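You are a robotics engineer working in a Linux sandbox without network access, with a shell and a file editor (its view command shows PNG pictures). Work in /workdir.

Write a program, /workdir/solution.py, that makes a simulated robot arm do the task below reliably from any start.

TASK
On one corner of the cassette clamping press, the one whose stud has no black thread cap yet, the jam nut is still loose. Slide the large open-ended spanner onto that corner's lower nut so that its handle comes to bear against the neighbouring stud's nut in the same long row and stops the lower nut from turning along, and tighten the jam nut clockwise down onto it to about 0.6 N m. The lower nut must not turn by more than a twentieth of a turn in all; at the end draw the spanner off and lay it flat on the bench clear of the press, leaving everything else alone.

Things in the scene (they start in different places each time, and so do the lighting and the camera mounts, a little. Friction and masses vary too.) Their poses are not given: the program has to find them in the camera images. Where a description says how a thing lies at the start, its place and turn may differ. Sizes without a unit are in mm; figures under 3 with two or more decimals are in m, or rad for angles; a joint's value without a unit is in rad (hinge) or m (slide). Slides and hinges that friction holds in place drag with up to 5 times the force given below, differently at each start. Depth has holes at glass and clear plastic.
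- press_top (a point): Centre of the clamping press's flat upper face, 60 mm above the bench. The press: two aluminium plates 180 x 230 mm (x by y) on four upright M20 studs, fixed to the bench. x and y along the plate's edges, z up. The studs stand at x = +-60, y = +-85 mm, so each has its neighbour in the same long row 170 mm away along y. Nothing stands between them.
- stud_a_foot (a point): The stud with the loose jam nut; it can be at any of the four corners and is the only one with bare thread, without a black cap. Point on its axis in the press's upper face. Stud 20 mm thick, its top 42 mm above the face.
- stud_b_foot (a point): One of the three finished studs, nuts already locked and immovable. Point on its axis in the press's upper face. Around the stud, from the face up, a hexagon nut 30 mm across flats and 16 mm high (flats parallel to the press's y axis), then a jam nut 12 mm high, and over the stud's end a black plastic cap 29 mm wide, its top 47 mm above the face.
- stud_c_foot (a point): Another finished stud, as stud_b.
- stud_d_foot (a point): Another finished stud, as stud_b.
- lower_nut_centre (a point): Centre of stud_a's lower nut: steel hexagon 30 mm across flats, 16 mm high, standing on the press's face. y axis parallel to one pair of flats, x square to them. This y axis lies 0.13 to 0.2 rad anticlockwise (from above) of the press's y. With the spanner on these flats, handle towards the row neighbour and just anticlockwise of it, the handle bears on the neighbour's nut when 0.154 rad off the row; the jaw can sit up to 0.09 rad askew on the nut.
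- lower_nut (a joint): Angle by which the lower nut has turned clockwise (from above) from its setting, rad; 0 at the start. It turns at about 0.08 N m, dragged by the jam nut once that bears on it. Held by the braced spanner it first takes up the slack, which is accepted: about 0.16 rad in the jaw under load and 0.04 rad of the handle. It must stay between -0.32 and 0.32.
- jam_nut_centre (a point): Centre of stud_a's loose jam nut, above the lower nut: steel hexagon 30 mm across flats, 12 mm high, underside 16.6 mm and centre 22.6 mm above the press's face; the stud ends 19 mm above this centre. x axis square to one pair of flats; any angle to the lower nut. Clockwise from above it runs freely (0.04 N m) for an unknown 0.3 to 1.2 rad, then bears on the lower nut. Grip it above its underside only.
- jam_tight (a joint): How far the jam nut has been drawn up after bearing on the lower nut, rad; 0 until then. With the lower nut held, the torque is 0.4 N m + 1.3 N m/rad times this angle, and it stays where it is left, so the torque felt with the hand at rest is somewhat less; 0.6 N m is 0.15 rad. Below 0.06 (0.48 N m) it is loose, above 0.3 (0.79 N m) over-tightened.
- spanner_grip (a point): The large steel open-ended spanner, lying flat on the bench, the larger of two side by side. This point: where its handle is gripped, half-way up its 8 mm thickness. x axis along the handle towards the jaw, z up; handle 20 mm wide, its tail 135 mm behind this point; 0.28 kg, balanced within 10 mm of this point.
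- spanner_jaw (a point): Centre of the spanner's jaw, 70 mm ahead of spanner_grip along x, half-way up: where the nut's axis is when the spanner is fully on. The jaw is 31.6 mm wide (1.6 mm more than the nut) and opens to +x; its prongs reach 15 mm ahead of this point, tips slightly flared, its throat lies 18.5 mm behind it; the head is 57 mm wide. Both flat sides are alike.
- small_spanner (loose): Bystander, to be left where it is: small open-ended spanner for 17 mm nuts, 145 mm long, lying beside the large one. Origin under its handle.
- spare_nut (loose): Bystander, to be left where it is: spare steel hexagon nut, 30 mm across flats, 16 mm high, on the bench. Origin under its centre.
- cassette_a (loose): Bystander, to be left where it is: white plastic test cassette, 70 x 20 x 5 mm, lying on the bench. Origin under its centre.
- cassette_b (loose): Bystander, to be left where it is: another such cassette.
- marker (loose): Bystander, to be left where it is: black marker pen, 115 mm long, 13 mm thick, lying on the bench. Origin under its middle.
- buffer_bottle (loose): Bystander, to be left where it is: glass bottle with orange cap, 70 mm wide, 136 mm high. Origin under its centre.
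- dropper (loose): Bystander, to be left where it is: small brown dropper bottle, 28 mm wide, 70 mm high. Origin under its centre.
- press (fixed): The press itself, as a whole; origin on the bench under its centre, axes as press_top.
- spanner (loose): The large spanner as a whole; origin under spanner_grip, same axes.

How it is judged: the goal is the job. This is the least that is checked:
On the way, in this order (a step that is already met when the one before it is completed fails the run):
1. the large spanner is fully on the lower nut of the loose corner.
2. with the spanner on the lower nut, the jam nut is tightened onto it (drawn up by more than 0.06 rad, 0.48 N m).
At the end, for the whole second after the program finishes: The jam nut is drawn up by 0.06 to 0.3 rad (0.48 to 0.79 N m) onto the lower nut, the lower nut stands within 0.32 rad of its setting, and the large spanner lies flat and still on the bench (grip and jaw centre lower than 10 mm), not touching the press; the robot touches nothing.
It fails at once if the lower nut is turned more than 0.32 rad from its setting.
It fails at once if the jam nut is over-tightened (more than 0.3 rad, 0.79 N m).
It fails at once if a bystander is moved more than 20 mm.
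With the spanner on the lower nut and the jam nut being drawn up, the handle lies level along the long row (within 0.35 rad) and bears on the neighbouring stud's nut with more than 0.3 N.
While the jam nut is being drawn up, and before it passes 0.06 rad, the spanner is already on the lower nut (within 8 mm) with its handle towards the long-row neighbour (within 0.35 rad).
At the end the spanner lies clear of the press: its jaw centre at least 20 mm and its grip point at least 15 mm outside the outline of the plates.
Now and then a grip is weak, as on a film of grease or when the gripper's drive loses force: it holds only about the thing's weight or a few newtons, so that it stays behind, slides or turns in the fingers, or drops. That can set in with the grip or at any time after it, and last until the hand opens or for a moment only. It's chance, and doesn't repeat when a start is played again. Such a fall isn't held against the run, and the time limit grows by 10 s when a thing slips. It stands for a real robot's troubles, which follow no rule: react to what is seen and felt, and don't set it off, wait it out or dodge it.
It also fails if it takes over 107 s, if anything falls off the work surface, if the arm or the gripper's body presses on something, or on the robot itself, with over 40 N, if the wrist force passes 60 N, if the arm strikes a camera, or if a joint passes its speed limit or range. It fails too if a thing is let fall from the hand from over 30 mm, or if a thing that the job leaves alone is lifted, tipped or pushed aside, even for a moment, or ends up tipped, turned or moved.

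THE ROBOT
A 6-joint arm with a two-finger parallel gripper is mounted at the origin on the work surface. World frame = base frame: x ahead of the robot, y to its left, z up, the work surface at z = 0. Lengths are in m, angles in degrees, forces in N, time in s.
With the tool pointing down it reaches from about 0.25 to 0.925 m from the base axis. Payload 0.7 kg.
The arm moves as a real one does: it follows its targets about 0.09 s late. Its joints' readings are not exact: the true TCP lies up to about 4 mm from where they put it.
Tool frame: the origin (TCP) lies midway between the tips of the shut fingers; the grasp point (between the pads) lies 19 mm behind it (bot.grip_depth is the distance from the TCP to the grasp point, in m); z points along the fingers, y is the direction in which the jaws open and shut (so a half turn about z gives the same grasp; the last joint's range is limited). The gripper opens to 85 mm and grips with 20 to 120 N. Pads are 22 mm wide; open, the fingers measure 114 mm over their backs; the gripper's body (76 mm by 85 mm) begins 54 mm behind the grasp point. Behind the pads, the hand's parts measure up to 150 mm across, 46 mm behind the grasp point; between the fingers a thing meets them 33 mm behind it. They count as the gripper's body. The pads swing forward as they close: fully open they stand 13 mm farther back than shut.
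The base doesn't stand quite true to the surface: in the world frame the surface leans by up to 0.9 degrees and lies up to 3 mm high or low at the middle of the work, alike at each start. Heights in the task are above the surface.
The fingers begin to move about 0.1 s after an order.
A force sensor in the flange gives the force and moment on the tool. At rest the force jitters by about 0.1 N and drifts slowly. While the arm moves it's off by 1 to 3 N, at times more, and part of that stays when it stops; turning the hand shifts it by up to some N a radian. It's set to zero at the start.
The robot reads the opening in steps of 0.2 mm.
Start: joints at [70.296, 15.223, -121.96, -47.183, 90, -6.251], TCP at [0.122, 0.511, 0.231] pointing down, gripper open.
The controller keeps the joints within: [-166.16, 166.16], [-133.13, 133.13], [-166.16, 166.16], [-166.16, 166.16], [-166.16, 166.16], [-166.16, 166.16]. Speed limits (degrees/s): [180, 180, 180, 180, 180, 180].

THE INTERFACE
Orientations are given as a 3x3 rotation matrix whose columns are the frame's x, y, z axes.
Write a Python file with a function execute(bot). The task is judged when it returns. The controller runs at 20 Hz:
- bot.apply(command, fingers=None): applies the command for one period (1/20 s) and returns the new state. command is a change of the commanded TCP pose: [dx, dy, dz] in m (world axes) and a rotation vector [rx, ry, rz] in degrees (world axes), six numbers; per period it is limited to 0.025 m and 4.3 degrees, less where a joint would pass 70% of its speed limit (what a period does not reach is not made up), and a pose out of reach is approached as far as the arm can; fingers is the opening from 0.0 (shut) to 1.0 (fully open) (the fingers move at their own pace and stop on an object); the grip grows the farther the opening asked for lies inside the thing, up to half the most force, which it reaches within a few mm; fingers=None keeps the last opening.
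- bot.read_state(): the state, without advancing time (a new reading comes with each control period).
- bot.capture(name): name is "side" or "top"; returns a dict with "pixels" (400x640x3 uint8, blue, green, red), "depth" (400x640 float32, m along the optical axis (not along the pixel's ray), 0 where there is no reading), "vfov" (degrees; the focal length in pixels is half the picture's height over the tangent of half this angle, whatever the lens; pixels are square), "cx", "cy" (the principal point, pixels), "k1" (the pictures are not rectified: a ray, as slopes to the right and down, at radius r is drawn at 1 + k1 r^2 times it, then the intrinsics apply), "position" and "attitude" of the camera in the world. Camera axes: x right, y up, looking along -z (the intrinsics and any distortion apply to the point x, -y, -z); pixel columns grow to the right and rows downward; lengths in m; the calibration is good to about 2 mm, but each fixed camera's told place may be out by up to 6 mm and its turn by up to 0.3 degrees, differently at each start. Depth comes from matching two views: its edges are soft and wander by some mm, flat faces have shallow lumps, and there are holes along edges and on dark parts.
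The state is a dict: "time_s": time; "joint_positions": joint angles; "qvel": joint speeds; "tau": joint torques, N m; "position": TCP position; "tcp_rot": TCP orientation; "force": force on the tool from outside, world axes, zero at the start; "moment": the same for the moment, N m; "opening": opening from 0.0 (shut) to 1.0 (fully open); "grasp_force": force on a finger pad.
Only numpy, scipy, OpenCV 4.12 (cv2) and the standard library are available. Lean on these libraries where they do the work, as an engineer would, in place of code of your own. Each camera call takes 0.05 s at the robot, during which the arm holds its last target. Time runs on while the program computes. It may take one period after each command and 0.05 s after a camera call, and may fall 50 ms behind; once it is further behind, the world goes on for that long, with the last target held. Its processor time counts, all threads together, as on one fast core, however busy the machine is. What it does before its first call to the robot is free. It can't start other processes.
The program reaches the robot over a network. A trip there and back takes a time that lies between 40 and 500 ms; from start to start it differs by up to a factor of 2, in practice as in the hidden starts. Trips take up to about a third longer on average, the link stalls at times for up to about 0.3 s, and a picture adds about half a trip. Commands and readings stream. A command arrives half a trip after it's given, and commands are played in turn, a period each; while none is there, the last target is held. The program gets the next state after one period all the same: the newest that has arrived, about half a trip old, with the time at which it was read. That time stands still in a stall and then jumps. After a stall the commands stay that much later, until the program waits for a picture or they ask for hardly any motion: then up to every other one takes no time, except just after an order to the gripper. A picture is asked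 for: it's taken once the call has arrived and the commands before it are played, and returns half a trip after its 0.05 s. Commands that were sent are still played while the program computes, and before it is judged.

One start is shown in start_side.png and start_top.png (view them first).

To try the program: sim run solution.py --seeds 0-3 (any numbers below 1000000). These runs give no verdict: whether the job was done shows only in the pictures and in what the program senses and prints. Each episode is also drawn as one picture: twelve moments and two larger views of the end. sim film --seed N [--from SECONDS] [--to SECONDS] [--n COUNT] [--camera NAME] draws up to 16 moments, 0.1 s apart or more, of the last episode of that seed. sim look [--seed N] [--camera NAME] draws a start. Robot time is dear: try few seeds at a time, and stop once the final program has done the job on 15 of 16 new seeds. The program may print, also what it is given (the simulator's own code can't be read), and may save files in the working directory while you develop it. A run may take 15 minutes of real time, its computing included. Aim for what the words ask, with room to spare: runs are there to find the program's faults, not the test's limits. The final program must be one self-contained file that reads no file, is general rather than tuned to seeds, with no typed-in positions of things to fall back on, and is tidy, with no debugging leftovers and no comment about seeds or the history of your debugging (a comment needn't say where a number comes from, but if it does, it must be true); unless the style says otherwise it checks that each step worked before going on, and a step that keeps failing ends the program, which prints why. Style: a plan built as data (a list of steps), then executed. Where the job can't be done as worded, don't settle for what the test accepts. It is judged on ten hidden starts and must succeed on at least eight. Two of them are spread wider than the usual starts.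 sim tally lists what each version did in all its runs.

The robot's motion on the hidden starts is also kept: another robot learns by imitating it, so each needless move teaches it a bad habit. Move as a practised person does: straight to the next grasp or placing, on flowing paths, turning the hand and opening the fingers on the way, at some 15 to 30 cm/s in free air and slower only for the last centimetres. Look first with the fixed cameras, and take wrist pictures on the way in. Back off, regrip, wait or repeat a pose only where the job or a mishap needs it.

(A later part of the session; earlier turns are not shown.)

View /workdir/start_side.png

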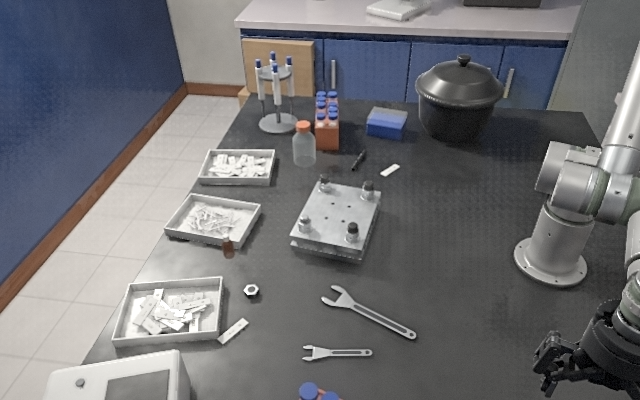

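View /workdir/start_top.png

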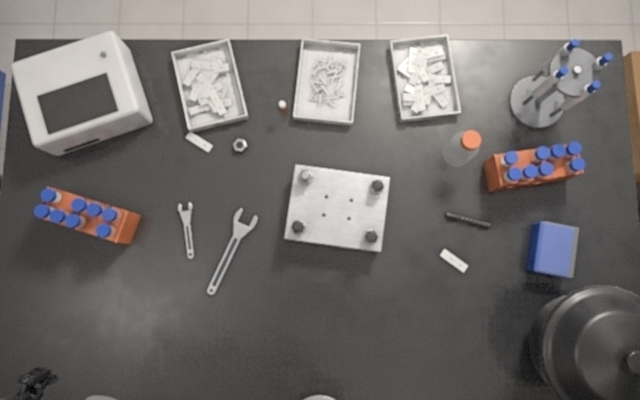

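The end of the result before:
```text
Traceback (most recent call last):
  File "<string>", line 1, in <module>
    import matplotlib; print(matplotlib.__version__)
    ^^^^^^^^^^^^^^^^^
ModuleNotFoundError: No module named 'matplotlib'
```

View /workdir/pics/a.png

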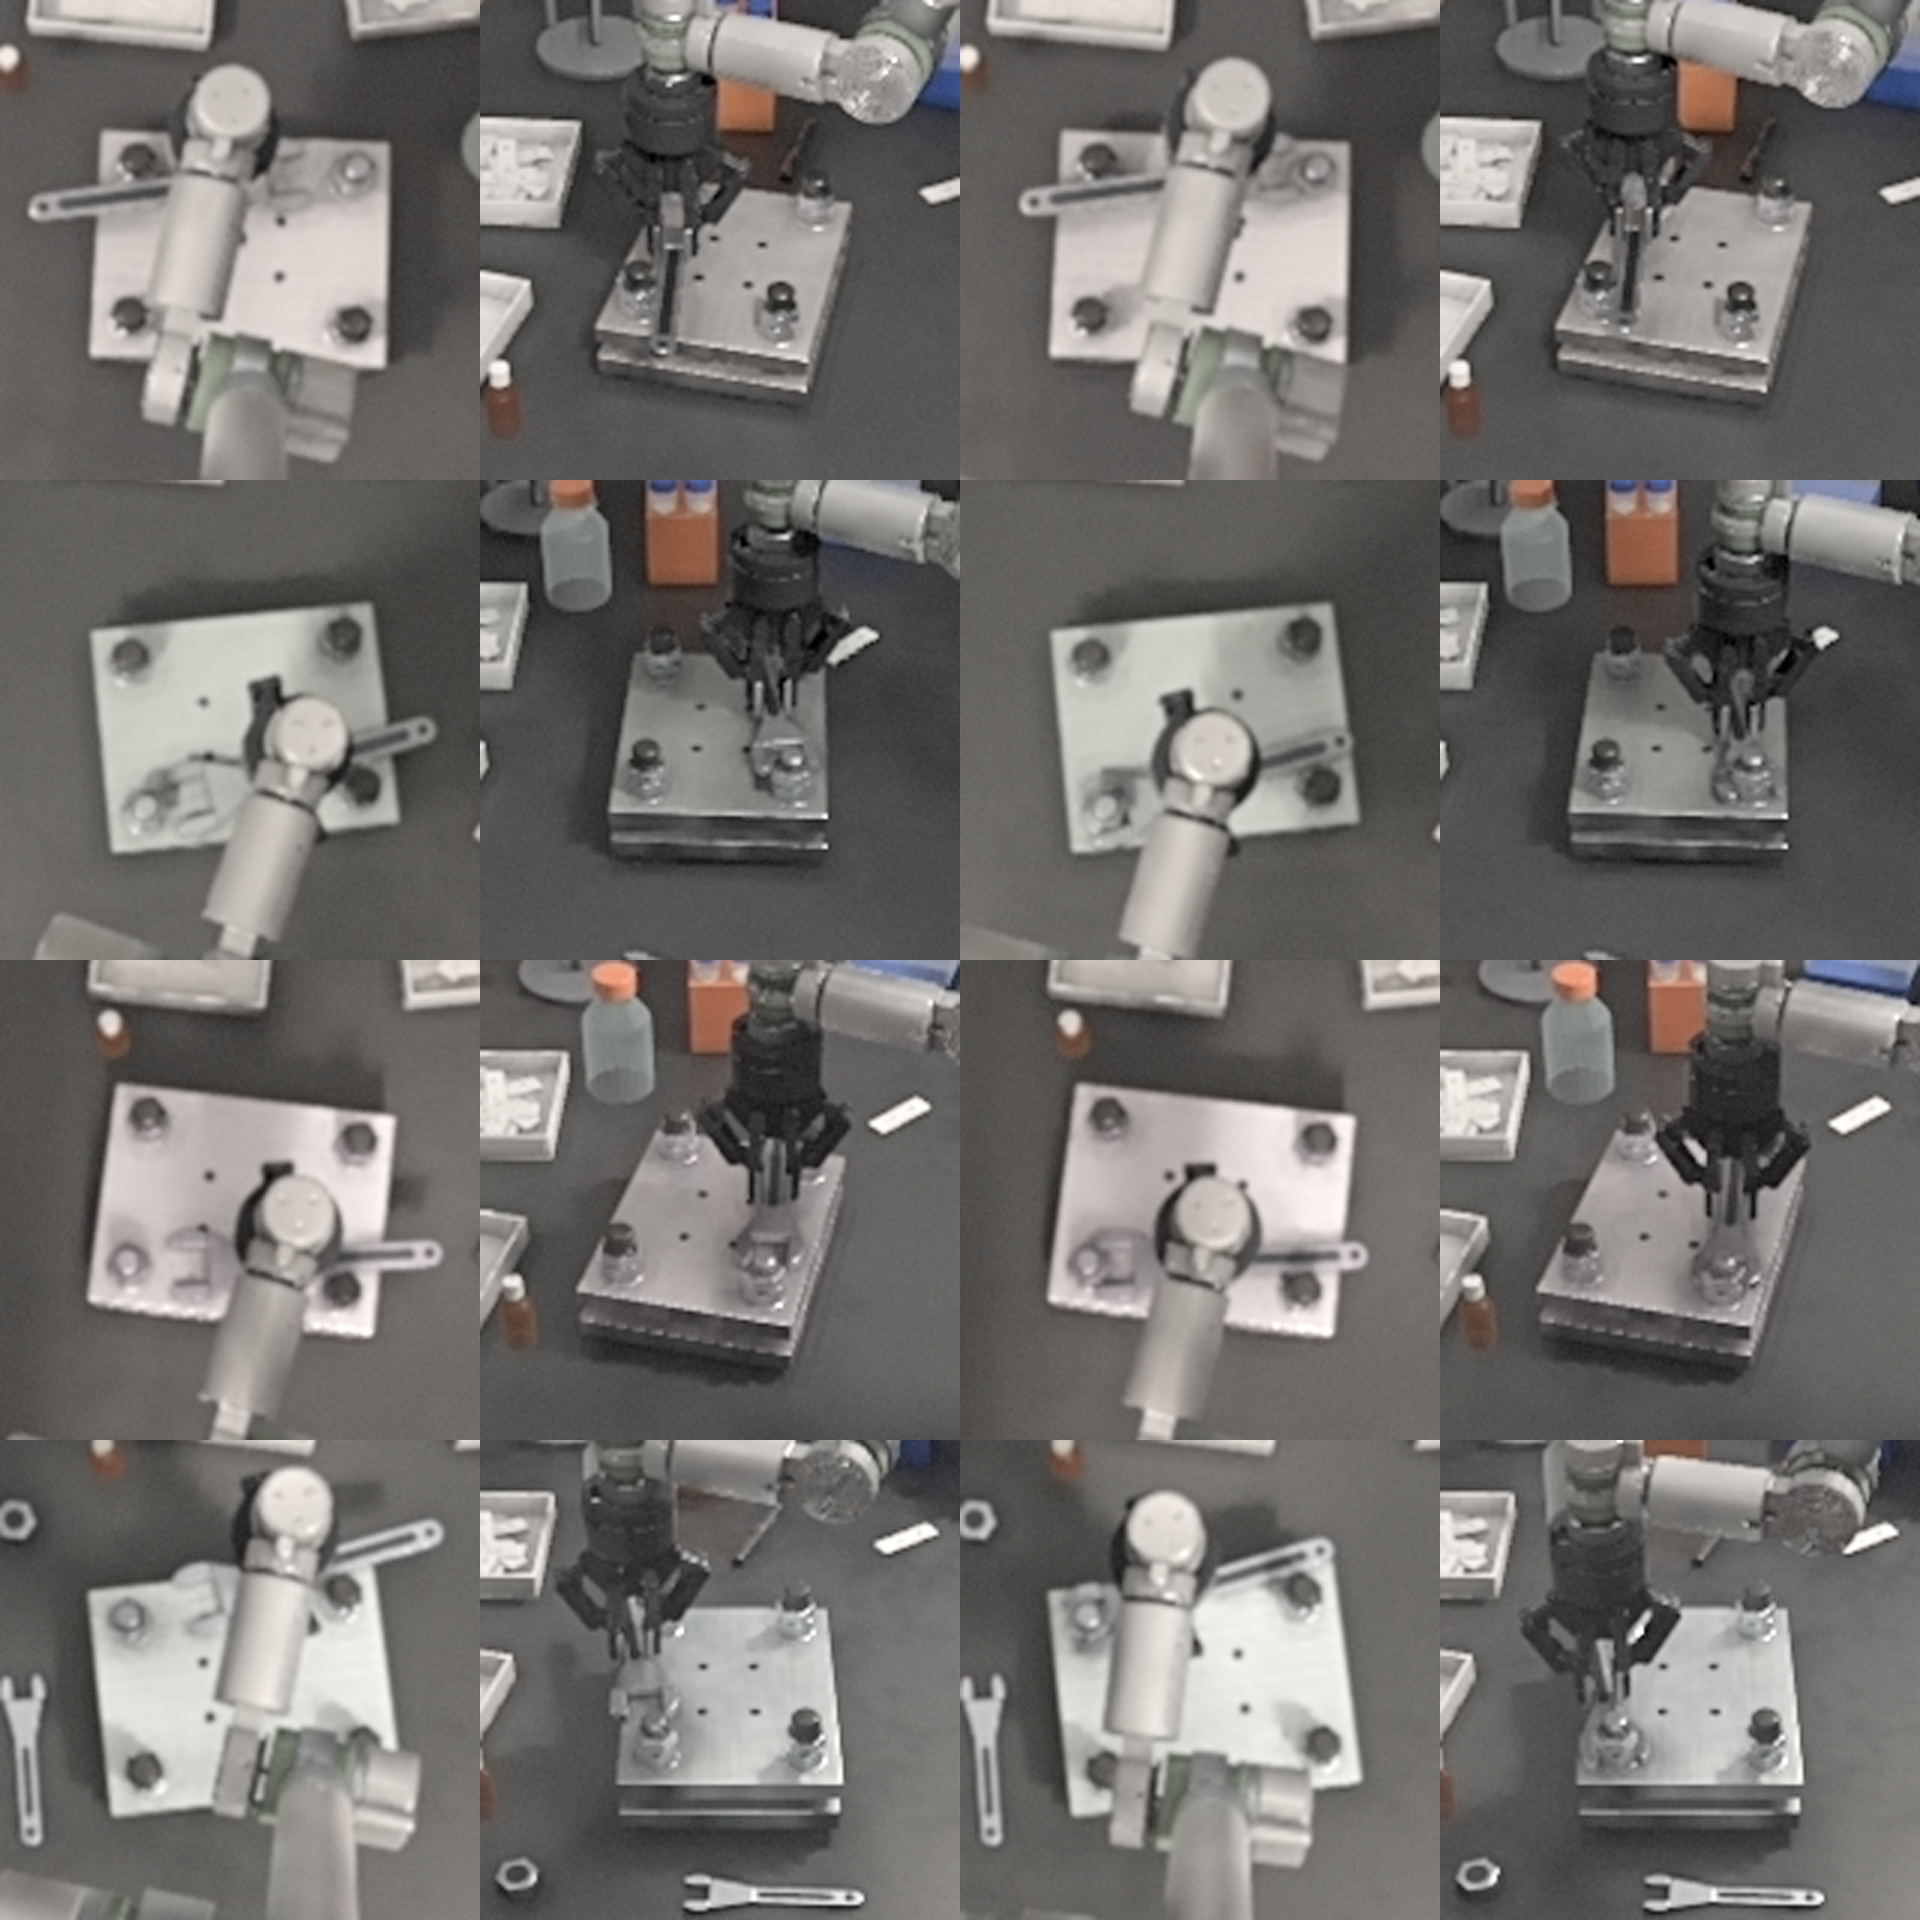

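```bash
cd /workdir; cat > lg.py <<'E'
import pickle,sys,numpy as np
def show(s,tag,step=1,last=None,first=None):
    d=pickle.load(open(f'data/r{s}.pkl','rb'));L=[l for l in d['log'] if l[0]==tag or tag=='*']
    if last:L=L[-last:]
    if first:L=L[:first]
    print('--',s,tag)
    for l in L[::step]:
        c,n=np.cos(l[3][3]),np.sin(l[3][3]);R=np.array([[c,n,0],[-n,c,0],[0,0,1]])
        f=lambda v,p=1:' '.join(f'{x:7.{p}f}' for x in v)
        print(f'{l[0][:8]:8s}{l[1]:6.2f} |',f(l[3]*[1e3,1e3,1e3,57.3]),'|',f(np.r_[R@(l[2]-l[3])[:3]*1e3,(l[2]-l[3])[3]*57.3]),'|',f(R@l[4]),'|',f(R@l[5],3),'|',f(l[6:8]))
if __name__=='__main__': show(*[int(a) if a.isdigit() else a for a in sys.argv[1:]])
E
python3 lg.py 0 touch 2 44; python3 lg.py 0 close 2;python3 lg.py 0 lift 3; python3 lg.py 0 carry 5; python3 lg.py 8 touch2 3 60; python3 lg.py 8 insert 4 130;python3 lg.py 1 insert 2 50; python3 lg.py 4 insert 2 50
```

```text
-- 0 touch
touch     8.20 |   509.2   315.0    -8.0    40.0 |    -0.2    -0.3    -1.5    -0.0 |     2.0    -4.1     0.4 |  -0.125  -0.064  -0.040 |    43.9     0.0
touch     8.28 |   509.1   314.9    -8.4    40.0 |    -0.1    -0.2    -1.6    -0.0 |     1.7    -3.9     0.5 |  -0.128  -0.055  -0.032 |    43.9     0.0
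touch     8.40 |   509.4   315.0    -8.7    40.0 |    -0.4    -0.1    -1.6    -0.0 |     1.2    -4.0     0.8 |  -0.116  -0.031  -0.012 |    43.9     0.0
touch     8.49 |   509.4   315.0    -9.0    40.0 |    -0.4    -0.1    -1.7    -0.0 |     1.6    -4.2     0.6 |  -0.127  -0.040  -0.030 |    43.9     0.0
touch     8.60 |   509.4   315.0    -9.5    40.0 |    -0.3    -0.2    -1.6    -0.0 |     1.5    -4.2     0.3 |  -0.136  -0.045  -0.037 |    43.9     0.0
touch     8.69 |   509.3   315.0    -9.9    40.0 |    -0.3    -0.2    -1.6    -0.0 |     1.3    -3.8     0.4 |  -0.128  -0.040  -0.035 |    43.9     0.0
touch     8.79 |   509.2   314.9   -10.4    40.0 |    -0.2    -0.2    -1.6    -0.0 |     1.9    -4.2     0.3 |  -0.129  -0.053  -0.033 |    43.9     0.0
touch     8.89 |   509.2   314.9   -10.8    40.0 |    -0.1    -0.2    -1.5    -0.0 |     1.5    -3.7     0.4 |  -0.113  -0.043  -0.029 |    43.9     0.0
touch     8.99 |   509.3   315.0   -11.1    40.0 |    -0.3    -0.2    -1.6    -0.0 |     1.2    -4.0     0.9 |  -0.128  -0.029  -0.034 |    43.9     0.0
touch     9.09 |   509.5   315.0   -11.4    40.0 |    -0.4    -0.1    -1.7    -0.0 |     0.6    -3.7     0.6 |  -0.125  -0.030  -0.019 |    43.9     0.0
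touch     9.18 |   509.4   315.0   -11.8    40.0 |    -0.4    -0.2    -1.7    -0.0 |     1.0    -3.9     0.6 |  -0.128  -0.029  -0.020 |    43.9     0.0
touch     9.29 |   509.3   315.0   -12.3    40.0 |    -0.3    -0.2    -1.6    -0.0 |     1.5    -4.3     0.5 |  -0.137  -0.036  -0.027 |    43.9     0.0
touch     9.40 |   509.3   315.0   -12.7    40.0 |    -0.3    -0.2    -1.6    -0.0 |     1.5    -4.1     0.5 |  -0.128  -0.047  -0.021 |    43.9     0.0
touch     9.45 |   509.3   315.0   -12.9    40.0 |    -0.3    -0.2    -1.8    -0.0 |     1.4    -3.9     0.3 |  -0.124  -0.030  -0.026 |    43.9     0.0
touch     9.60 |   509.4   315.0   -13.3    40.0 |    -0.3    -0.2    -1.6    -0.0 |    -3.6    -3.4     7.0 |   0.163   0.925   0.065 |    43.9     3.4
touch     9.70 |   509.4   315.0   -13.3    40.0 |    -0.4    -0.2    -1.6    -0.0 |    -6.3    -3.0     9.7 |   0.282   1.409   0.092 |    43.9     4.8
touch     9.80 |   509.4   315.0   -13.3    40.0 |    -0.4    -0.2    -1.6    -0.0 |   -10.5    -2.0    14.7 |   0.492   2.258   0.146 |    43.9     7.4
touch     9.90 |   509.4   315.0   -13.3    40.0 |    -0.4    -0.2    -1.6    -0.0 |   -11.6    -1.8    15.8 |   0.538   2.450   0.137 |    43.9     7.9
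touch    10.00 |   509.4   315.0   -13.3    40.0 |    -0.4    -0.2    -1.6    -0.0 |   -11.7    -2.2    16.0 |   0.522   2.443   0.138 |    43.9     7.9
touch    10.10 |   509.4   315.0   -13.3    40.0 |    -0.4    -0.2    -1.6    -0.0 |   -11.9    -2.1    16.1 |   0.534   2.430   0.140 |    43.9     7.9
touch    10.19 |   509.4   315.0   -13.3    40.0 |    -0.4    -0.2    -1.6    -0.0 |   -11.3    -2.1    16.2 |   0.530   2.442   0.138 |    43.9     7.9
touch    10.29 |   509.4   315.0   -13.3    40.0 |    -0.4    -0.2    -1.6    -0.0 |   -11.9    -2.3    15.9 |   0.524   2.446   0.143 |    43.9     7.9
-- 0 close
close    10.38 |   509.4   315.0   -13.3    40.0 |    -0.4    -0.2    -1.0    -0.0 |   -11.9    -1.9    16.0 |   0.532   2.441   0.133 |    43.9     7.9
close    10.49 |   509.4   315.0   -13.3    40.0 |    -0.4    -0.2     2.1    -0.0 |   -12.0    -2.1    15.8 |   0.539   2.434   0.137 |    43.9     7.9
close    10.60 |   509.4   315.0   -13.3    40.0 |    -0.4    -0.2     4.1    -0.0 |   -11.4    -2.2    16.4 |   0.527   2.434   0.139 |    43.9     7.9
close    10.69 |   509.4   315.0   -13.3    40.0 |    -0.4    -0.2     4.1    -0.0 |   -11.7    -1.9    16.2 |   0.530   2.428   0.141 |    43.9     7.9
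close    10.80 |   509.2   314.9   -12.8    40.0 |    -0.2    -0.2     3.6    -0.0 |     0.8    -4.2     0.2 |  -0.129  -0.036  -0.027 |    43.9     0.0
close    10.89 |   509.3   315.0   -11.6    40.0 |    -0.3    -0.2     2.3    -0.0 |     1.5    -4.2     0.4 |  -0.124  -0.048  -0.035 |    43.5     0.0
close    10.99 |   509.5   315.2   -10.5    40.0 |    -0.5    -0.2     1.2    -0.0 |     2.8     3.4    -0.3 |   0.815  -0.149   0.004 |    29.6     1.5
close    11.08 |   509.9   315.1    -9.6    40.0 |    -0.8     0.1     0.3     0.0 |     2.5    -4.1    -2.2 |  -0.174  -0.178   0.072 |    17.6    60.8
close    11.19 |   509.7   315.0    -9.5    40.0 |    -0.6     0.1     0.2     0.0 |     0.9    -3.5    -3.5 |  -0.128  -0.023  -0.027 |    17.6    60.4
close    11.30 |   509.9   315.1    -9.1    40.0 |    -0.8     0.1    -0.1     0.0 |     0.6    -3.6    -3.2 |  -0.119  -0.007  -0.016 |    17.6    60.2
close    11.40 |   510.0   315.1    -8.8    40.0 |    -0.9     0.2    -0.5     0.0 |     0.8    -3.5    -3.2 |  -0.101  -0.045  -0.025 |    17.6    60.2
close    11.48 |   510.1   315.1    -8.6    40.0 |    -1.0     0.2    -0.6     0.0 |     1.1    -3.5    -4.0 |  -0.129  -0.051  -0.012 |    17.6    60.1
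close    11.60 |   510.1   315.2    -8.5    40.0 |    -1.0     0.2    -0.8     0.0 |     1.1    -3.4    -3.6 |  -0.116  -0.057  -0.023 |    17.6    60.1
close    11.69 |   510.1   315.2    -8.5    40.0 |    -1.0     0.2    -0.8     0.0 |     1.4    -3.6    -3.0 |  -0.131  -0.108  -0.037 |    17.6    60.1
close    11.80 |   509.6   314.9    -8.7    40.0 |    -0.5     0.1    -0.6     0.0 |     2.0    -4.0    -3.2 |  -0.137  -0.080  -0.032 |    17.6    60.1
close    11.90 |   509.5   314.9    -8.7    40.0 |    -0.4     0.0    -0.6     0.0 |     2.0    -4.4    -3.6 |  -0.147  -0.092  -0.027 |    17.6    60.1
close    12.00 |   509.5   314.8    -8.7    40.0 |    -0.3     0.0    -0.5     0.0 |     2.0    -4.2    -3.4 |  -0.146  -0.084  -0.026 |    17.6    60.1
close    12.09 |   509.4   314.8    -8.7    40.0 |    -0.3     0.0    -0.5     0.0 |     2.3    -4.4    -3.3 |  -0.141  -0.085  -0.030 |    17.6    60.1
-- 0 lift
lift     12.78 |   509.3   314.9    -8.8    40.0 |    -0.2    -0.1     0.2     0.0 |     1.7    -4.0    -3.6 |  -0.149  -0.089  -0.032 |    17.6    60.1
lift     12.93 |   509.3   314.9    -8.8    40.0 |    -0.2    -0.1    10.4     0.0 |     1.9    -3.8    -3.6 |  -0.144  -0.075  -0.026 |    17.6    60.1
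lift     13.07 |   509.0   314.7    -6.9    40.0 |     0.1    -0.1    27.8     0.0 |     2.8    -4.3    -3.8 |  -0.127  -0.108  -0.028 |    17.6    59.4
lift     13.23 |   508.9   314.7     6.3    40.0 |     0.3    -0.2    39.2     0.0 |     1.7    -3.9    -4.4 |  -0.135  -0.090  -0.027 |    17.6    58.7
lift     13.38 |   509.4   314.9    27.8    40.0 |    -0.4    -0.1    44.2     0.0 |     2.0    -4.4    -4.5 |  -0.152  -0.129  -0.033 |    17.6    58.7
lift     13.53 |   509.1   314.8    50.6    40.0 |    -0.0    -0.1    46.0     0.0 |     2.0    -2.5    -4.0 |  -0.121  -0.131  -0.032 |    17.6    58.7
lift     13.68 |   507.1   313.7    76.0    40.0 |     2.2    -0.6    39.8     0.0 |     2.2    -4.2    -2.9 |  -0.140  -0.116  -0.016 |    17.6    58.7
lift     13.82 |   506.1   313.2    99.4    40.0 |     3.3    -0.9    26.6     0.0 |     0.4    -3.3    -3.9 |  -0.132  -0.103  -0.015 |    17.6    58.7
lift     13.98 |   506.6   313.4   118.6    40.0 |     2.7    -0.7     8.1     0.0 |     1.2    -3.4    -1.4 |  -0.125  -0.110  -0.032 |    17.6    58.7
lift     14.13 |   508.3   314.3   127.1    40.0 |     0.9    -0.3    -0.4     0.0 |     1.7    -3.7    -3.0 |  -0.127  -0.112  -0.030 |    17.6    58.7
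lift     14.28 |   508.6   314.4   127.4    40.0 |     0.6    -0.2    -0.7     0.0 |     1.3    -4.0    -3.5 |  -0.130  -0.098  -0.023 |    17.6    58.7
lift     14.43 |   509.1   314.7   127.8    40.0 |     0.1    -0.1    -1.0     0.0 |     1.2    -4.2    -3.6 |  -0.147  -0.092  -0.027 |    17.6    58.7
lift     14.58 |   509.4   314.8   127.9    40.0 |    -0.2    -0.0    -1.2     0.0 |     1.4    -4.0    -3.8 |  -0.143  -0.091  -0.022 |    17.6    58.7
-- 0 carry
carry    14.73 |   509.4   314.8   128.0    40.0 |    -0.5    -0.4    -1.3    -0.1 |     1.3    -4.2    -3.6 |  -0.146  -0.098  -0.023 |    17.6    58.7
carry    14.98 |   509.5   314.8   128.1    39.9 |    -7.5   -14.4    -1.3    -4.7 |     1.1    -3.7    -3.8 |  -0.146  -0.086  -0.020 |    17.6    58.7
carry    15.22 |   513.4   303.8   126.5    36.1 |   -16.3   -35.1     0.2   -11.3 |     2.7    -3.7    -3.9 |  -0.102  -0.145  -0.033 |    17.6    58.7
carry    15.48 |   521.1   269.4   125.2    25.6 |   -11.9   -49.8     1.5   -15.2 |     2.3    -4.2    -1.8 |  -0.134  -0.166  -0.042 |    17.6    58.7
carry    15.72 |   531.8   225.4   125.3    12.0 |     0.5   -62.4     1.5   -18.7 |     6.3    -6.0    -2.6 |  -0.189  -0.225  -0.057 |    17.6    58.7
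carry    15.97 |   544.8   171.0   125.3    -4.9 |    19.9   -63.9     1.4   -20.1 |     6.2    -5.1    -4.0 |  -0.197  -0.272  -0.071 |    17.6    58.7
carry    16.23 |   558.5   112.3   125.4   -23.1 |    38.6   -53.5     1.3   -19.8 |     9.9    -6.4    -3.9 |  -0.210  -0.370  -0.104 |    17.6    58.7
carry    16.40 |   566.4    71.2   126.2   -35.8 |    59.6   -49.9     0.5   -23.3 |     8.8    -8.7    -2.5 |  -0.225  -0.377  -0.113 |    17.6    58.7
carry    16.73 |   581.0    11.4   128.2   -54.6 |    55.0   -21.5    -1.5   -17.5 |     9.7    -3.3    -2.3 |  -0.145  -0.399  -0.129 |    17.6    58.7
carry    16.97 |   591.4   -31.5   128.3   -67.7 |    41.8    -5.9    -1.5   -12.6 |    13.4    -4.7    -2.8 |  -0.141  -0.512  -0.140 |    17.6    58.7
carry    17.23 |   599.5   -66.0   128.2   -78.4 |    14.2     1.1    -1.9    -4.2 |    14.8    -2.2    -3.2 |  -0.109  -0.563  -0.149 |    17.6    58.7
carry    17.48 |   603.1   -79.0   127.8   -82.4 |     0.6     0.3   -15.3    -0.2 |    14.1    -2.2    -4.1 |  -0.117  -0.601  -0.152 |    17.6    58.7
carry    17.73 |   605.2   -79.8   120.0   -82.6 |    -0.4    -1.6   -31.2     0.0 |    13.3    -3.0    -2.8 |  -0.107  -0.525  -0.146 |    17.6    58.7
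carry    17.98 |   604.5   -79.8    96.9   -82.6 |    -0.3    -0.9   -29.3     0.0 |    13.1    -3.3    -2.4 |  -0.087  -0.552  -0.152 |    17.6    58.7
carry    18.23 |   604.9   -80.2    75.4   -82.6 |    -0.8    -1.3   -14.7     0.0 |    18.2    -9.5    10.6 |  -1.174  -0.424   0.172 |    17.6    60.8
carry    18.48 |   603.3   -79.8    61.0   -82.6 |    -0.2     0.2    -0.3     0.0 |    13.8    -6.8     4.1 |  -0.904  -0.100   0.164 |    17.6    60.2
carry    18.73 |   603.4   -79.9    61.0   -82.6 |    -0.3     0.1    -0.3     0.0 |    13.4    -7.4     4.8 |  -1.025  -0.101   0.198 |    17.6    60.2
carry    18.98 |   603.4   -79.9    61.0   -82.6 |    -0.3     0.1    -0.3     0.0 |    13.7    -7.2     4.7 |  -1.011  -0.104   0.193 |    17.6    60.2
-- 8 touch2
touch2   22.69 |   614.0   -50.3    54.4   108.3 |    -0.1    -0.1    -1.6     0.0 |    -1.5    -2.7    -2.3 |   0.015  -0.059   0.061 |    17.6    59.4
touch2   22.83 |   614.1   -50.3    53.8   108.3 |    -0.1    -0.0    -1.7     0.0 |    -1.8    -2.1    -2.6 |   0.013  -0.055   0.059 |    17.6    59.4
touch2   22.98 |   614.1   -50.3    53.3   108.3 |    -0.1     0.0    -1.7     0.0 |    -1.4    -2.7    -2.2 |   0.015  -0.035   0.052 |    17.6    59.4
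touch2   23.13 |   614.1   -50.3    52.7   108.3 |    -0.1     0.0    -1.7     0.0 |    -1.3    -2.9    -1.8 |   0.009  -0.053   0.056 |    17.6    59.4
touch2   23.29 |   614.2   -50.3    52.1   108.3 |    -0.1     0.1    -1.7     0.0 |    -1.1    -2.9    -2.6 |   0.024  -0.049   0.058 |    17.6    59.4
touch2   23.44 |   614.2   -50.3    51.5   108.3 |    -0.1     0.1    -1.7     0.0 |    -1.2    -2.5    -2.7 |   0.016  -0.060   0.063 |    17.6    59.4
touch2   23.58 |   614.2   -50.3    51.0   108.3 |    -0.1     0.1    -1.8     0.0 |    -1.7    -2.1    -2.3 |   0.024  -0.040   0.053 |    17.6    59.4
touch2   23.73 |   614.6   -50.4    50.9   108.3 |     0.1     0.4    -2.3     0.0 |    -1.2    -2.0     0.8 |   0.179  -0.105   0.054 |    17.6    59.8
touch2   23.88 |   614.9   -50.4    50.8   108.3 |     0.3     0.7    -2.4     0.0 |    -0.6    -1.2     5.7 |   0.355  -0.184   0.044 |    17.6    60.4
touch2   24.04 |   615.3   -50.5    50.8   108.3 |     0.4     1.1    -2.4     0.0 |    -0.9    -0.6     8.8 |   0.472  -0.225   0.058 |    17.6    60.8
touch2   24.19 |   615.4   -50.5    50.8   108.3 |     0.5     1.2    -2.4     0.0 |    -0.8    -1.1     9.4 |   0.491  -0.241   0.059 |    17.6    60.8
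touch2   24.34 |   615.4   -50.5    50.8   108.3 |     0.5     1.2    -2.4     0.0 |    -1.0    -0.9     9.6 |   0.487  -0.240   0.067 |    17.6    60.8
touch2   24.49 |   615.4   -50.5    50.8   108.3 |     0.5     1.2    -2.4     0.0 |    -0.8    -0.8     9.4 |   0.474  -0.236   0.055 |    17.6    60.8
touch2   24.63 |   615.4   -50.5    50.8   108.3 |     0.5     1.2    -1.8     0.0 |    -0.8    -1.0     9.3 |   0.487  -0.235   0.062 |    17.6    60.8
touch2   24.79 |   615.4   -50.5    50.8   108.3 |     0.5     1.2     2.5     0.0 |    -0.9    -1.1     9.4 |   0.486  -0.224   0.052 |    17.6    60.8
touch2   24.94 |   615.4   -50.5    50.8   108.3 |     0.5     1.2     3.1     0.0 |    -1.0    -0.8     9.5 |   0.483  -0.236   0.063 |    17.6    60.8
touch2   25.09 |   614.4   -50.3    50.8   108.3 |     0.0     0.3     3.0     0.0 |    -2.0    -3.9     1.2 |  -0.040   0.010   0.061 |    17.6    59.9
touch2   25.23 |   613.3   -50.1    50.9   108.3 |    -0.5    -0.7     2.9     0.0 |    -1.6    -3.0    -2.2 |   0.009  -0.026   0.067 |    17.6    59.4
touch2   25.39 |   613.5   -50.2    52.3   108.3 |    -0.4    -0.5     1.5     0.0 |    -2.1    -2.9    -3.3 |   0.008  -0.070   0.057 |    17.6    59.4
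touch2   25.54 |   613.9   -50.2    53.5   108.3 |    -0.3    -0.2     0.3     0.0 |    -1.3    -2.6    -3.6 |   0.009  -0.060   0.055 |    17.6    59.4
-- 8 insert
insert   30.99 |   606.3   -26.4    54.3   108.4 |     1.7     0.2    -0.5    -0.0 |    -2.0    -3.1    -3.9 |   0.000  -0.073   0.064 |    17.6    59.4
insert   31.19 |   605.9   -25.2    54.3   108.4 |     1.7     0.2    -0.5    -0.0 |    -1.7    -2.9    -3.4 |   0.004  -0.074   0.060 |    17.6    59.4
insert   31.39 |   605.6   -24.1    54.3   108.4 |     1.7     0.2    -0.5    -0.0 |    -2.1    -3.2    -3.0 |   0.014  -0.066   0.064 |    17.6    59.4
insert   31.59 |   605.2   -22.9    54.3   108.4 |     1.7     0.2    -0.5    -0.0 |    -2.1    -3.4    -3.1 |   0.008  -0.060   0.065 |    17.6    59.4
insert   31.79 |   604.8   -21.8    54.3   108.4 |     1.7     0.2    -0.5    -0.0 |    -2.0    -3.6    -3.3 |  -0.005  -0.057   0.062 |    17.6    59.4
insert   31.98 |   604.4   -20.7    54.3   108.4 |     1.7     0.2    -0.5    -0.0 |    -2.3    -3.1    -4.0 |  -0.001  -0.077   0.064 |    17.6    59.4
insert   32.19 |   604.0   -19.5    54.3   108.4 |     1.7     0.2    -0.5    -0.0 |    -1.7    -2.7    -3.1 |   0.005  -0.069   0.051 |    17.6    59.4
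insert   32.39 |   603.7   -18.4    54.3   108.4 |     1.7     0.2    -0.5    -0.0 |    -2.3    -2.6    -3.0 |   0.006  -0.059   0.052 |    17.6    59.4
insert   32.59 |   603.3   -17.2    54.3   108.4 |     1.7     0.2    -0.5    -0.0 |    -1.9    -2.3    -3.5 |   0.000  -0.071   0.050 |    17.6    59.4
insert   32.79 |   602.9   -16.1    54.3   108.4 |     1.7     0.2    -0.5    -0.0 |    -2.5    -2.4    -2.4 |   0.006  -0.067   0.063 |    17.6    59.4
insert   32.98 |   602.5   -15.0    54.3   108.4 |     1.8     0.2    -0.5    -0.0 |    -1.9    -2.5    -3.0 |   0.011  -0.069   0.055 |    17.6    59.4
insert   33.19 |   602.2   -13.8    54.3   108.4 |     1.7     0.2    -0.5    -0.0 |    -1.5    -3.4    -2.9 |   0.011  -0.062   0.068 |    17.6    59.4
insert   33.39 |   601.8   -12.9    54.4   108.4 |     1.9     0.1    -0.5     0.0 |    -2.9    -1.8    -3.1 |   0.110   0.186   0.109 |    17.6    59.4
insert   33.58 |   601.7   -12.6    54.6   108.3 |     2.8     0.1    -0.7     0.0 |    -5.5    -1.4    -2.9 |   0.193   0.623   0.196 |    17.6    59.4
insert   33.79 |   600.6   -10.3    54.0   108.4 |     1.4    -0.2    -0.1    -0.0 |    -2.7    -1.6    -2.4 |   0.239  -0.033   0.159 |    17.6    59.4
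insert   33.99 |   600.3    -9.2    54.1   108.4 |     1.6    -0.1    -0.3    -0.0 |    -3.0    -1.1    -2.5 |   0.354   0.008   0.191 |    17.6    59.4
insert   34.17 |   600.1    -8.3    54.3   108.4 |     1.8    -0.1    -0.4    -0.0 |    -2.5    -0.2    -3.2 |   0.434  -0.000   0.213 |    17.6    59.4
insert   34.39 |   599.7    -7.1    54.3   108.4 |     1.7    -0.0    -0.4    -0.0 |    -2.0    -0.2    -3.2 |   0.490   0.024   0.221 |    17.6    59.4
insert   34.59 |   599.4    -5.9    54.2   108.4 |     1.7     0.0    -0.4    -0.0 |    -1.9    -0.2    -2.7 |   0.551   0.034   0.249 |    17.6    59.4
insert   34.79 |   599.0    -4.7    54.3   108.4 |     1.7     0.1    -0.4    -0.0 |    -1.7    -0.0    -3.2 |   0.578   0.023   0.263 |    17.6    59.5
insert   34.99 |   598.7    -3.6    54.3   108.4 |     1.7     0.1    -0.4    -0.0 |    -2.7     0.4    -2.9 |   0.622   0.033   0.283 |    17.6    59.5
insert   35.19 |   598.3    -2.4    54.3   108.4 |     1.7     0.1    -0.5    -0.0 |    -2.5     0.8    -3.0 |   0.667   0.054   0.277 |    17.6    59.5
insert   35.39 |   597.9    -1.3    54.3   108.4 |     1.7     0.1    -0.5     0.0 |    -2.7     1.2    -2.8 |   0.685   0.058   0.281 |    17.6    59.5
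insert   35.59 |   597.5    -0.2    54.3   108.4 |     1.7     0.1    -0.5     0.0 |    -3.1     0.9    -2.8 |   0.723   0.051   0.298 |    17.6    59.5
insert   35.79 |   597.2     1.0    54.3   108.4 |     1.7     0.1    -0.5     0.0 |    -2.8     1.1    -2.9 |   0.750   0.072   0.303 |    17.6    59.5
insert   35.99 |   596.8     2.1    54.3   108.4 |     1.7     0.1    -0.5     0.0 |    -2.5     0.9    -2.9 |   0.783   0.068   0.309 |    17.6    59.5
insert   36.19 |   596.4     3.3    54.3   108.4 |     1.7     0.1    -0.5     0.0 |    -2.2     1.4    -3.4 |   0.818   0.067   0.306 |    17.6    59.5
insert   36.39 |   596.0     4.4    54.3   108.4 |     1.7     0.1    -0.5     0.0 |    -3.0     1.5    -3.4 |   0.828   0.074   0.319 |    17.6    59.5
insert   36.58 |   595.9     4.9    54.4   108.3 |     1.5     0.1    -0.6     0.0 |    -6.4     2.5    -3.8 |   0.955   0.809   0.349 |    17.6    59.5
insert   36.79 |   595.8     4.9    54.6   108.3 |     1.4     0.1    -0.8     0.1 |    -8.5     2.4    -3.6 |   0.955   1.228   0.351 |    17.6    59.5
insert   36.99 |   595.8     5.0    54.6   108.3 |     1.4     0.1    -0.8     0.1 |    -8.7     2.2    -3.7 |   0.942   1.217   0.344 |    17.6    59.5
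insert   37.19 |   595.8     5.0    54.6   108.3 |     1.4     0.1    -0.8     0.1 |    -9.0     2.2    -3.5 |   0.945   1.223   0.323 |    17.6    59.4
insert   37.39 |   595.8     5.0    54.6   108.3 |     1.4     0.1    -0.8     0.1 |    -8.9     2.3    -3.7 |   0.942   1.217   0.341 |    17.6    59.5
-- 1 insert
insert   29.28 |   469.3   -86.0    56.1   105.1 |     1.0     0.2    -0.5    -0.0 |     1.6    -3.1    -3.2 |  -0.099  -0.019  -0.074 |    17.6    59.7
insert   29.39 |   469.1   -85.4    56.1   105.1 |     0.9     0.2    -0.5    -0.0 |     1.5    -2.9    -2.8 |  -0.102  -0.023  -0.073 |    17.6    59.7
insert   29.49 |   468.9   -84.8    56.1   105.1 |     1.0     0.2    -0.5    -0.0 |     1.2    -3.0    -2.8 |  -0.119  -0.024  -0.066 |    17.6    59.7
insert   29.59 |   468.8   -84.2    56.1   105.1 |     1.0     0.2    -0.5    -0.0 |     0.9    -3.6    -2.9 |  -0.119  -0.018  -0.088 |    17.6    59.7
insert   29.69 |   468.6   -83.7    56.1   105.1 |     0.9     0.1    -0.5    -0.0 |     1.2    -3.1    -3.2 |  -0.120  -0.028  -0.069 |    17.6    59.7
insert   29.79 |   468.5   -83.1    56.1   105.1 |     0.9     0.1    -0.5    -0.0 |     1.2    -2.6    -3.1 |  -0.096  -0.026  -0.087 |    17.6    59.7
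insert   29.88 |   468.3   -82.5    56.1   105.1 |     1.0     0.1    -0.5    -0.0 |     1.2    -2.9    -3.3 |  -0.107  -0.014  -0.090 |    17.6    59.7
insert   29.98 |   468.2   -82.0    56.1   105.1 |     1.0     0.1    -0.5    -0.0 |     1.1    -2.9    -3.3 |  -0.096  -0.030  -0.090 |    17.6    59.7
insert   30.09 |   468.0   -81.3    56.1   105.1 |     0.9     0.1    -0.5    -0.0 |     1.2    -2.3    -2.7 |  -0.094  -0.033  -0.081 |    17.6    59.7
insert   30.19 |   467.8   -80.8    56.1   105.1 |     0.9     0.2    -0.5    -0.0 |     1.4    -2.4    -3.1 |  -0.101  -0.032  -0.085 |    17.6    59.7
insert   30.29 |   467.7   -80.2    56.1   105.1 |     0.9     0.1    -0.5    -0.0 |     1.2    -2.8    -2.8 |  -0.094  -0.019  -0.073 |    17.6    59.7
insert   30.39 |   467.5   -79.6    56.1   105.1 |     0.9     0.1    -0.5    -0.0 |     2.2    -2.9    -3.0 |  -0.091  -0.039  -0.092 |    17.6    59.7
insert   30.49 |   467.4   -79.0    56.1   105.1 |     1.0     0.2    -0.5     0.0 |     1.0    -3.7    -3.8 |  -0.082   0.151  -0.079 |    17.6    59.7
insert   30.59 |   467.4   -78.9    56.2   105.1 |     1.4     0.2    -0.7     0.0 |    -1.3    -2.8    -3.3 |   0.002   0.536  -0.051 |    17.6    59.7
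insert   30.68 |   467.4   -78.8    56.3   105.1 |     1.9     0.2    -0.8     0.0 |    -3.0    -2.7    -3.5 |   0.050   0.957  -0.036 |    17.6    59.7
insert   30.79 |   467.4   -78.7    56.5   105.0 |     2.1     0.2    -0.9     0.1 |    -5.7    -1.9    -3.2 |   0.117   1.372  -0.026 |    17.6    59.7
insert   30.88 |   467.3   -78.7    56.6   105.0 |     2.1     0.2    -1.0     0.1 |    -7.4    -2.0    -3.2 |   0.160   1.687  -0.019 |    17.6    59.7
insert   30.99 |   467.3   -78.6    56.7   105.0 |     2.1     0.2    -1.1     0.1 |    -8.3    -1.8    -3.8 |   0.178   1.798  -0.020 |    17.6    59.7
insert   31.09 |   467.3   -78.6    56.7   105.0 |     2.1     0.2    -1.1     0.1 |    -7.9    -1.9    -3.6 |   0.183   1.800  -0.020 |    17.6    59.7
insert   31.18 |   467.4   -78.6    56.7   105.0 |     2.1     0.3    -1.1     0.1 |    -7.9    -2.1    -3.8 |   0.155   1.792  -0.018 |    17.6    59.7
insert   31.29 |   467.4   -78.6    56.7   105.0 |     2.1     0.3    -1.1     0.1 |    -8.1    -1.8    -3.6 |   0.159   1.792  -0.034 |    17.6    59.6
insert   31.39 |   467.4   -78.6    56.7   105.0 |     2.1     0.3    -1.1     0.1 |    -7.8    -1.8    -3.8 |   0.158   1.794  -0.012 |    17.6    59.7
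insert   31.48 |   467.4   -78.6    56.7   105.0 |     2.1     0.3    -1.1     0.1 |    -7.6    -1.9    -3.6 |   0.157   1.788  -0.044 |    17.6    59.6
insert   31.59 |   467.4   -78.6    56.7   105.0 |     2.1     0.3    -1.1     0.1 |    -7.7    -1.9    -3.7 |   0.159   1.784  -0.040 |    17.6    59.7
insert   31.68 |   467.4   -78.6    56.7   105.0 |     2.1     0.3    -1.1     0.1 |    -7.9    -1.9    -3.7 |   0.158   1.794  -0.029 |    17.6    59.7
-- 4 insert
insert   26.84 |   511.4   -70.7    55.1    94.0 |     1.0     0.1    -0.5    -0.0 |    -0.5    -0.8    -3.2 |  -0.019  -0.037   0.011 |    17.6    60.4
insert   26.95 |   511.3   -70.0    55.1    94.0 |     0.9     0.1    -0.5    -0.0 |    -0.4    -0.7    -3.2 |  -0.013  -0.024   0.004 |    17.6    60.4
insert   27.04 |   511.3   -69.5    55.1    94.0 |     1.0     0.1    -0.5    -0.0 |    -0.5    -0.8    -3.1 |  -0.016  -0.023  -0.000 |    17.6    60.4
insert   27.15 |   511.2   -68.9    55.1    94.0 |     1.0     0.1    -0.5    -0.0 |    -0.2    -1.2    -2.7 |  -0.047  -0.026   0.009 |    17.6    60.4
insert   27.25 |   511.2   -68.3    55.1    94.0 |     1.0     0.1    -0.5    -0.0 |    -0.7    -1.6    -2.4 |  -0.032  -0.008   0.009 |    17.6    60.4
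insert   27.35 |   511.1   -67.7    55.1    94.0 |     1.0     0.1    -0.5    -0.0 |    -0.6    -1.9    -1.9 |  -0.048  -0.025   0.008 |    17.6    60.4
insert   27.45 |   511.1   -67.1    55.1    94.0 |     1.0     0.1    -0.5    -0.0 |    -1.2    -1.4    -2.5 |  -0.042  -0.010   0.007 |    17.6    60.4
insert   27.55 |   511.0   -66.5    55.1    94.0 |     1.0     0.1    -0.5    -0.0 |    -0.9    -1.4    -2.4 |  -0.024  -0.011   0.007 |    17.6    60.4
insert   27.65 |   511.0   -65.9    55.1    94.0 |     1.0     0.1    -0.5    -0.0 |    -1.0    -0.8    -2.8 |  -0.029  -0.014   0.009 |    17.6    60.4
insert   27.75 |   511.0   -65.3    55.1    94.0 |     1.0     0.1    -0.5    -0.0 |    -1.4    -1.3    -3.0 |  -0.041  -0.003   0.009 |    17.6    60.4
insert   27.84 |   510.9   -64.7    55.1    94.0 |     1.0     0.1    -0.5    -0.0 |    -1.4    -1.1    -2.6 |  -0.034  -0.012   0.017 |    17.6    60.4
insert   27.95 |   510.9   -64.1    55.1    94.0 |     1.0     0.1    -0.5    -0.0 |    -1.2    -1.0    -2.8 |  -0.015  -0.006   0.000 |    17.6    60.4
insert   28.05 |   511.0   -63.6    55.2    94.0 |     1.1     0.3    -0.6     0.0 |    -2.5    -1.3    -3.7 |  -0.087   0.230  -0.053 |    17.6    60.4
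insert   28.15 |   511.1   -63.3    55.3    93.9 |     1.4     0.4    -0.7     0.0 |    -3.1    -1.6    -4.1 |  -0.151   0.434  -0.102 |    17.6    60.4
insert   28.25 |   511.2   -63.0    55.5    93.9 |     1.7     0.5    -0.8     0.1 |    -5.4    -2.3    -4.0 |  -0.247   0.743  -0.167 |    17.6    60.4
insert   28.35 |   511.2   -62.8    55.5    93.9 |     1.9     0.5    -0.9     0.1 |    -8.1    -2.1    -3.4 |  -0.201   1.224  -0.204 |    17.6    60.4
insert   28.45 |   511.1   -62.7    55.6    93.9 |     1.7     0.5    -1.0     0.1 |    -9.3    -2.2    -3.2 |  -0.187   1.500  -0.224 |    17.6    60.4
insert   28.55 |   511.2   -62.6    55.6    93.9 |     1.7     0.5    -1.0     0.1 |   -10.2    -2.0    -3.3 |  -0.186   1.543  -0.224 |    17.6    60.4
insert   28.65 |   511.1   -62.6    55.6    93.9 |     1.6     0.5    -1.0     0.1 |    -9.9    -2.1    -3.2 |  -0.189   1.533  -0.226 |    17.6    60.4
insert   28.74 |   511.1   -62.6    55.6    93.9 |     1.6     0.5    -1.0     0.1 |   -10.3    -2.1    -3.3 |  -0.183   1.523  -0.230 |    17.6    60.4
insert   28.85 |   511.1   -62.6    55.6    93.9 |     1.6     0.5    -1.0     0.1 |   -10.3    -2.0    -3.5 |  -0.190   1.521  -0.228 |    17.6    60.4
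insert   28.94 |   511.1   -62.6    55.6    93.9 |     1.6     0.5    -1.0     0.1 |   -10.1    -2.0    -3.0 |  -0.184   1.527  -0.234 |    17.6    60.4
insert   29.05 |   511.1   -62.6    55.6    93.9 |     1.6     0.5    -1.0     0.1 |   -10.0    -1.9    -3.1 |  -0.179   1.517  -0.233 |    17.6    60.4
insert   29.15 |   511.1   -62.6    55.6    93.9 |     1.6     0.5    -1.0     0.1 |    -9.6    -2.1    -3.5 |  -0.196   1.511  -0.223 |    17.6    60.4
insert   29.24 |   511.1   -62.6    55.6    93.9 |     1.6     0.5    -1.0     0.1 |   -10.0    -2.2    -3.1 |  -0.188   1.521  -0.221 |    17.6    60.4
```

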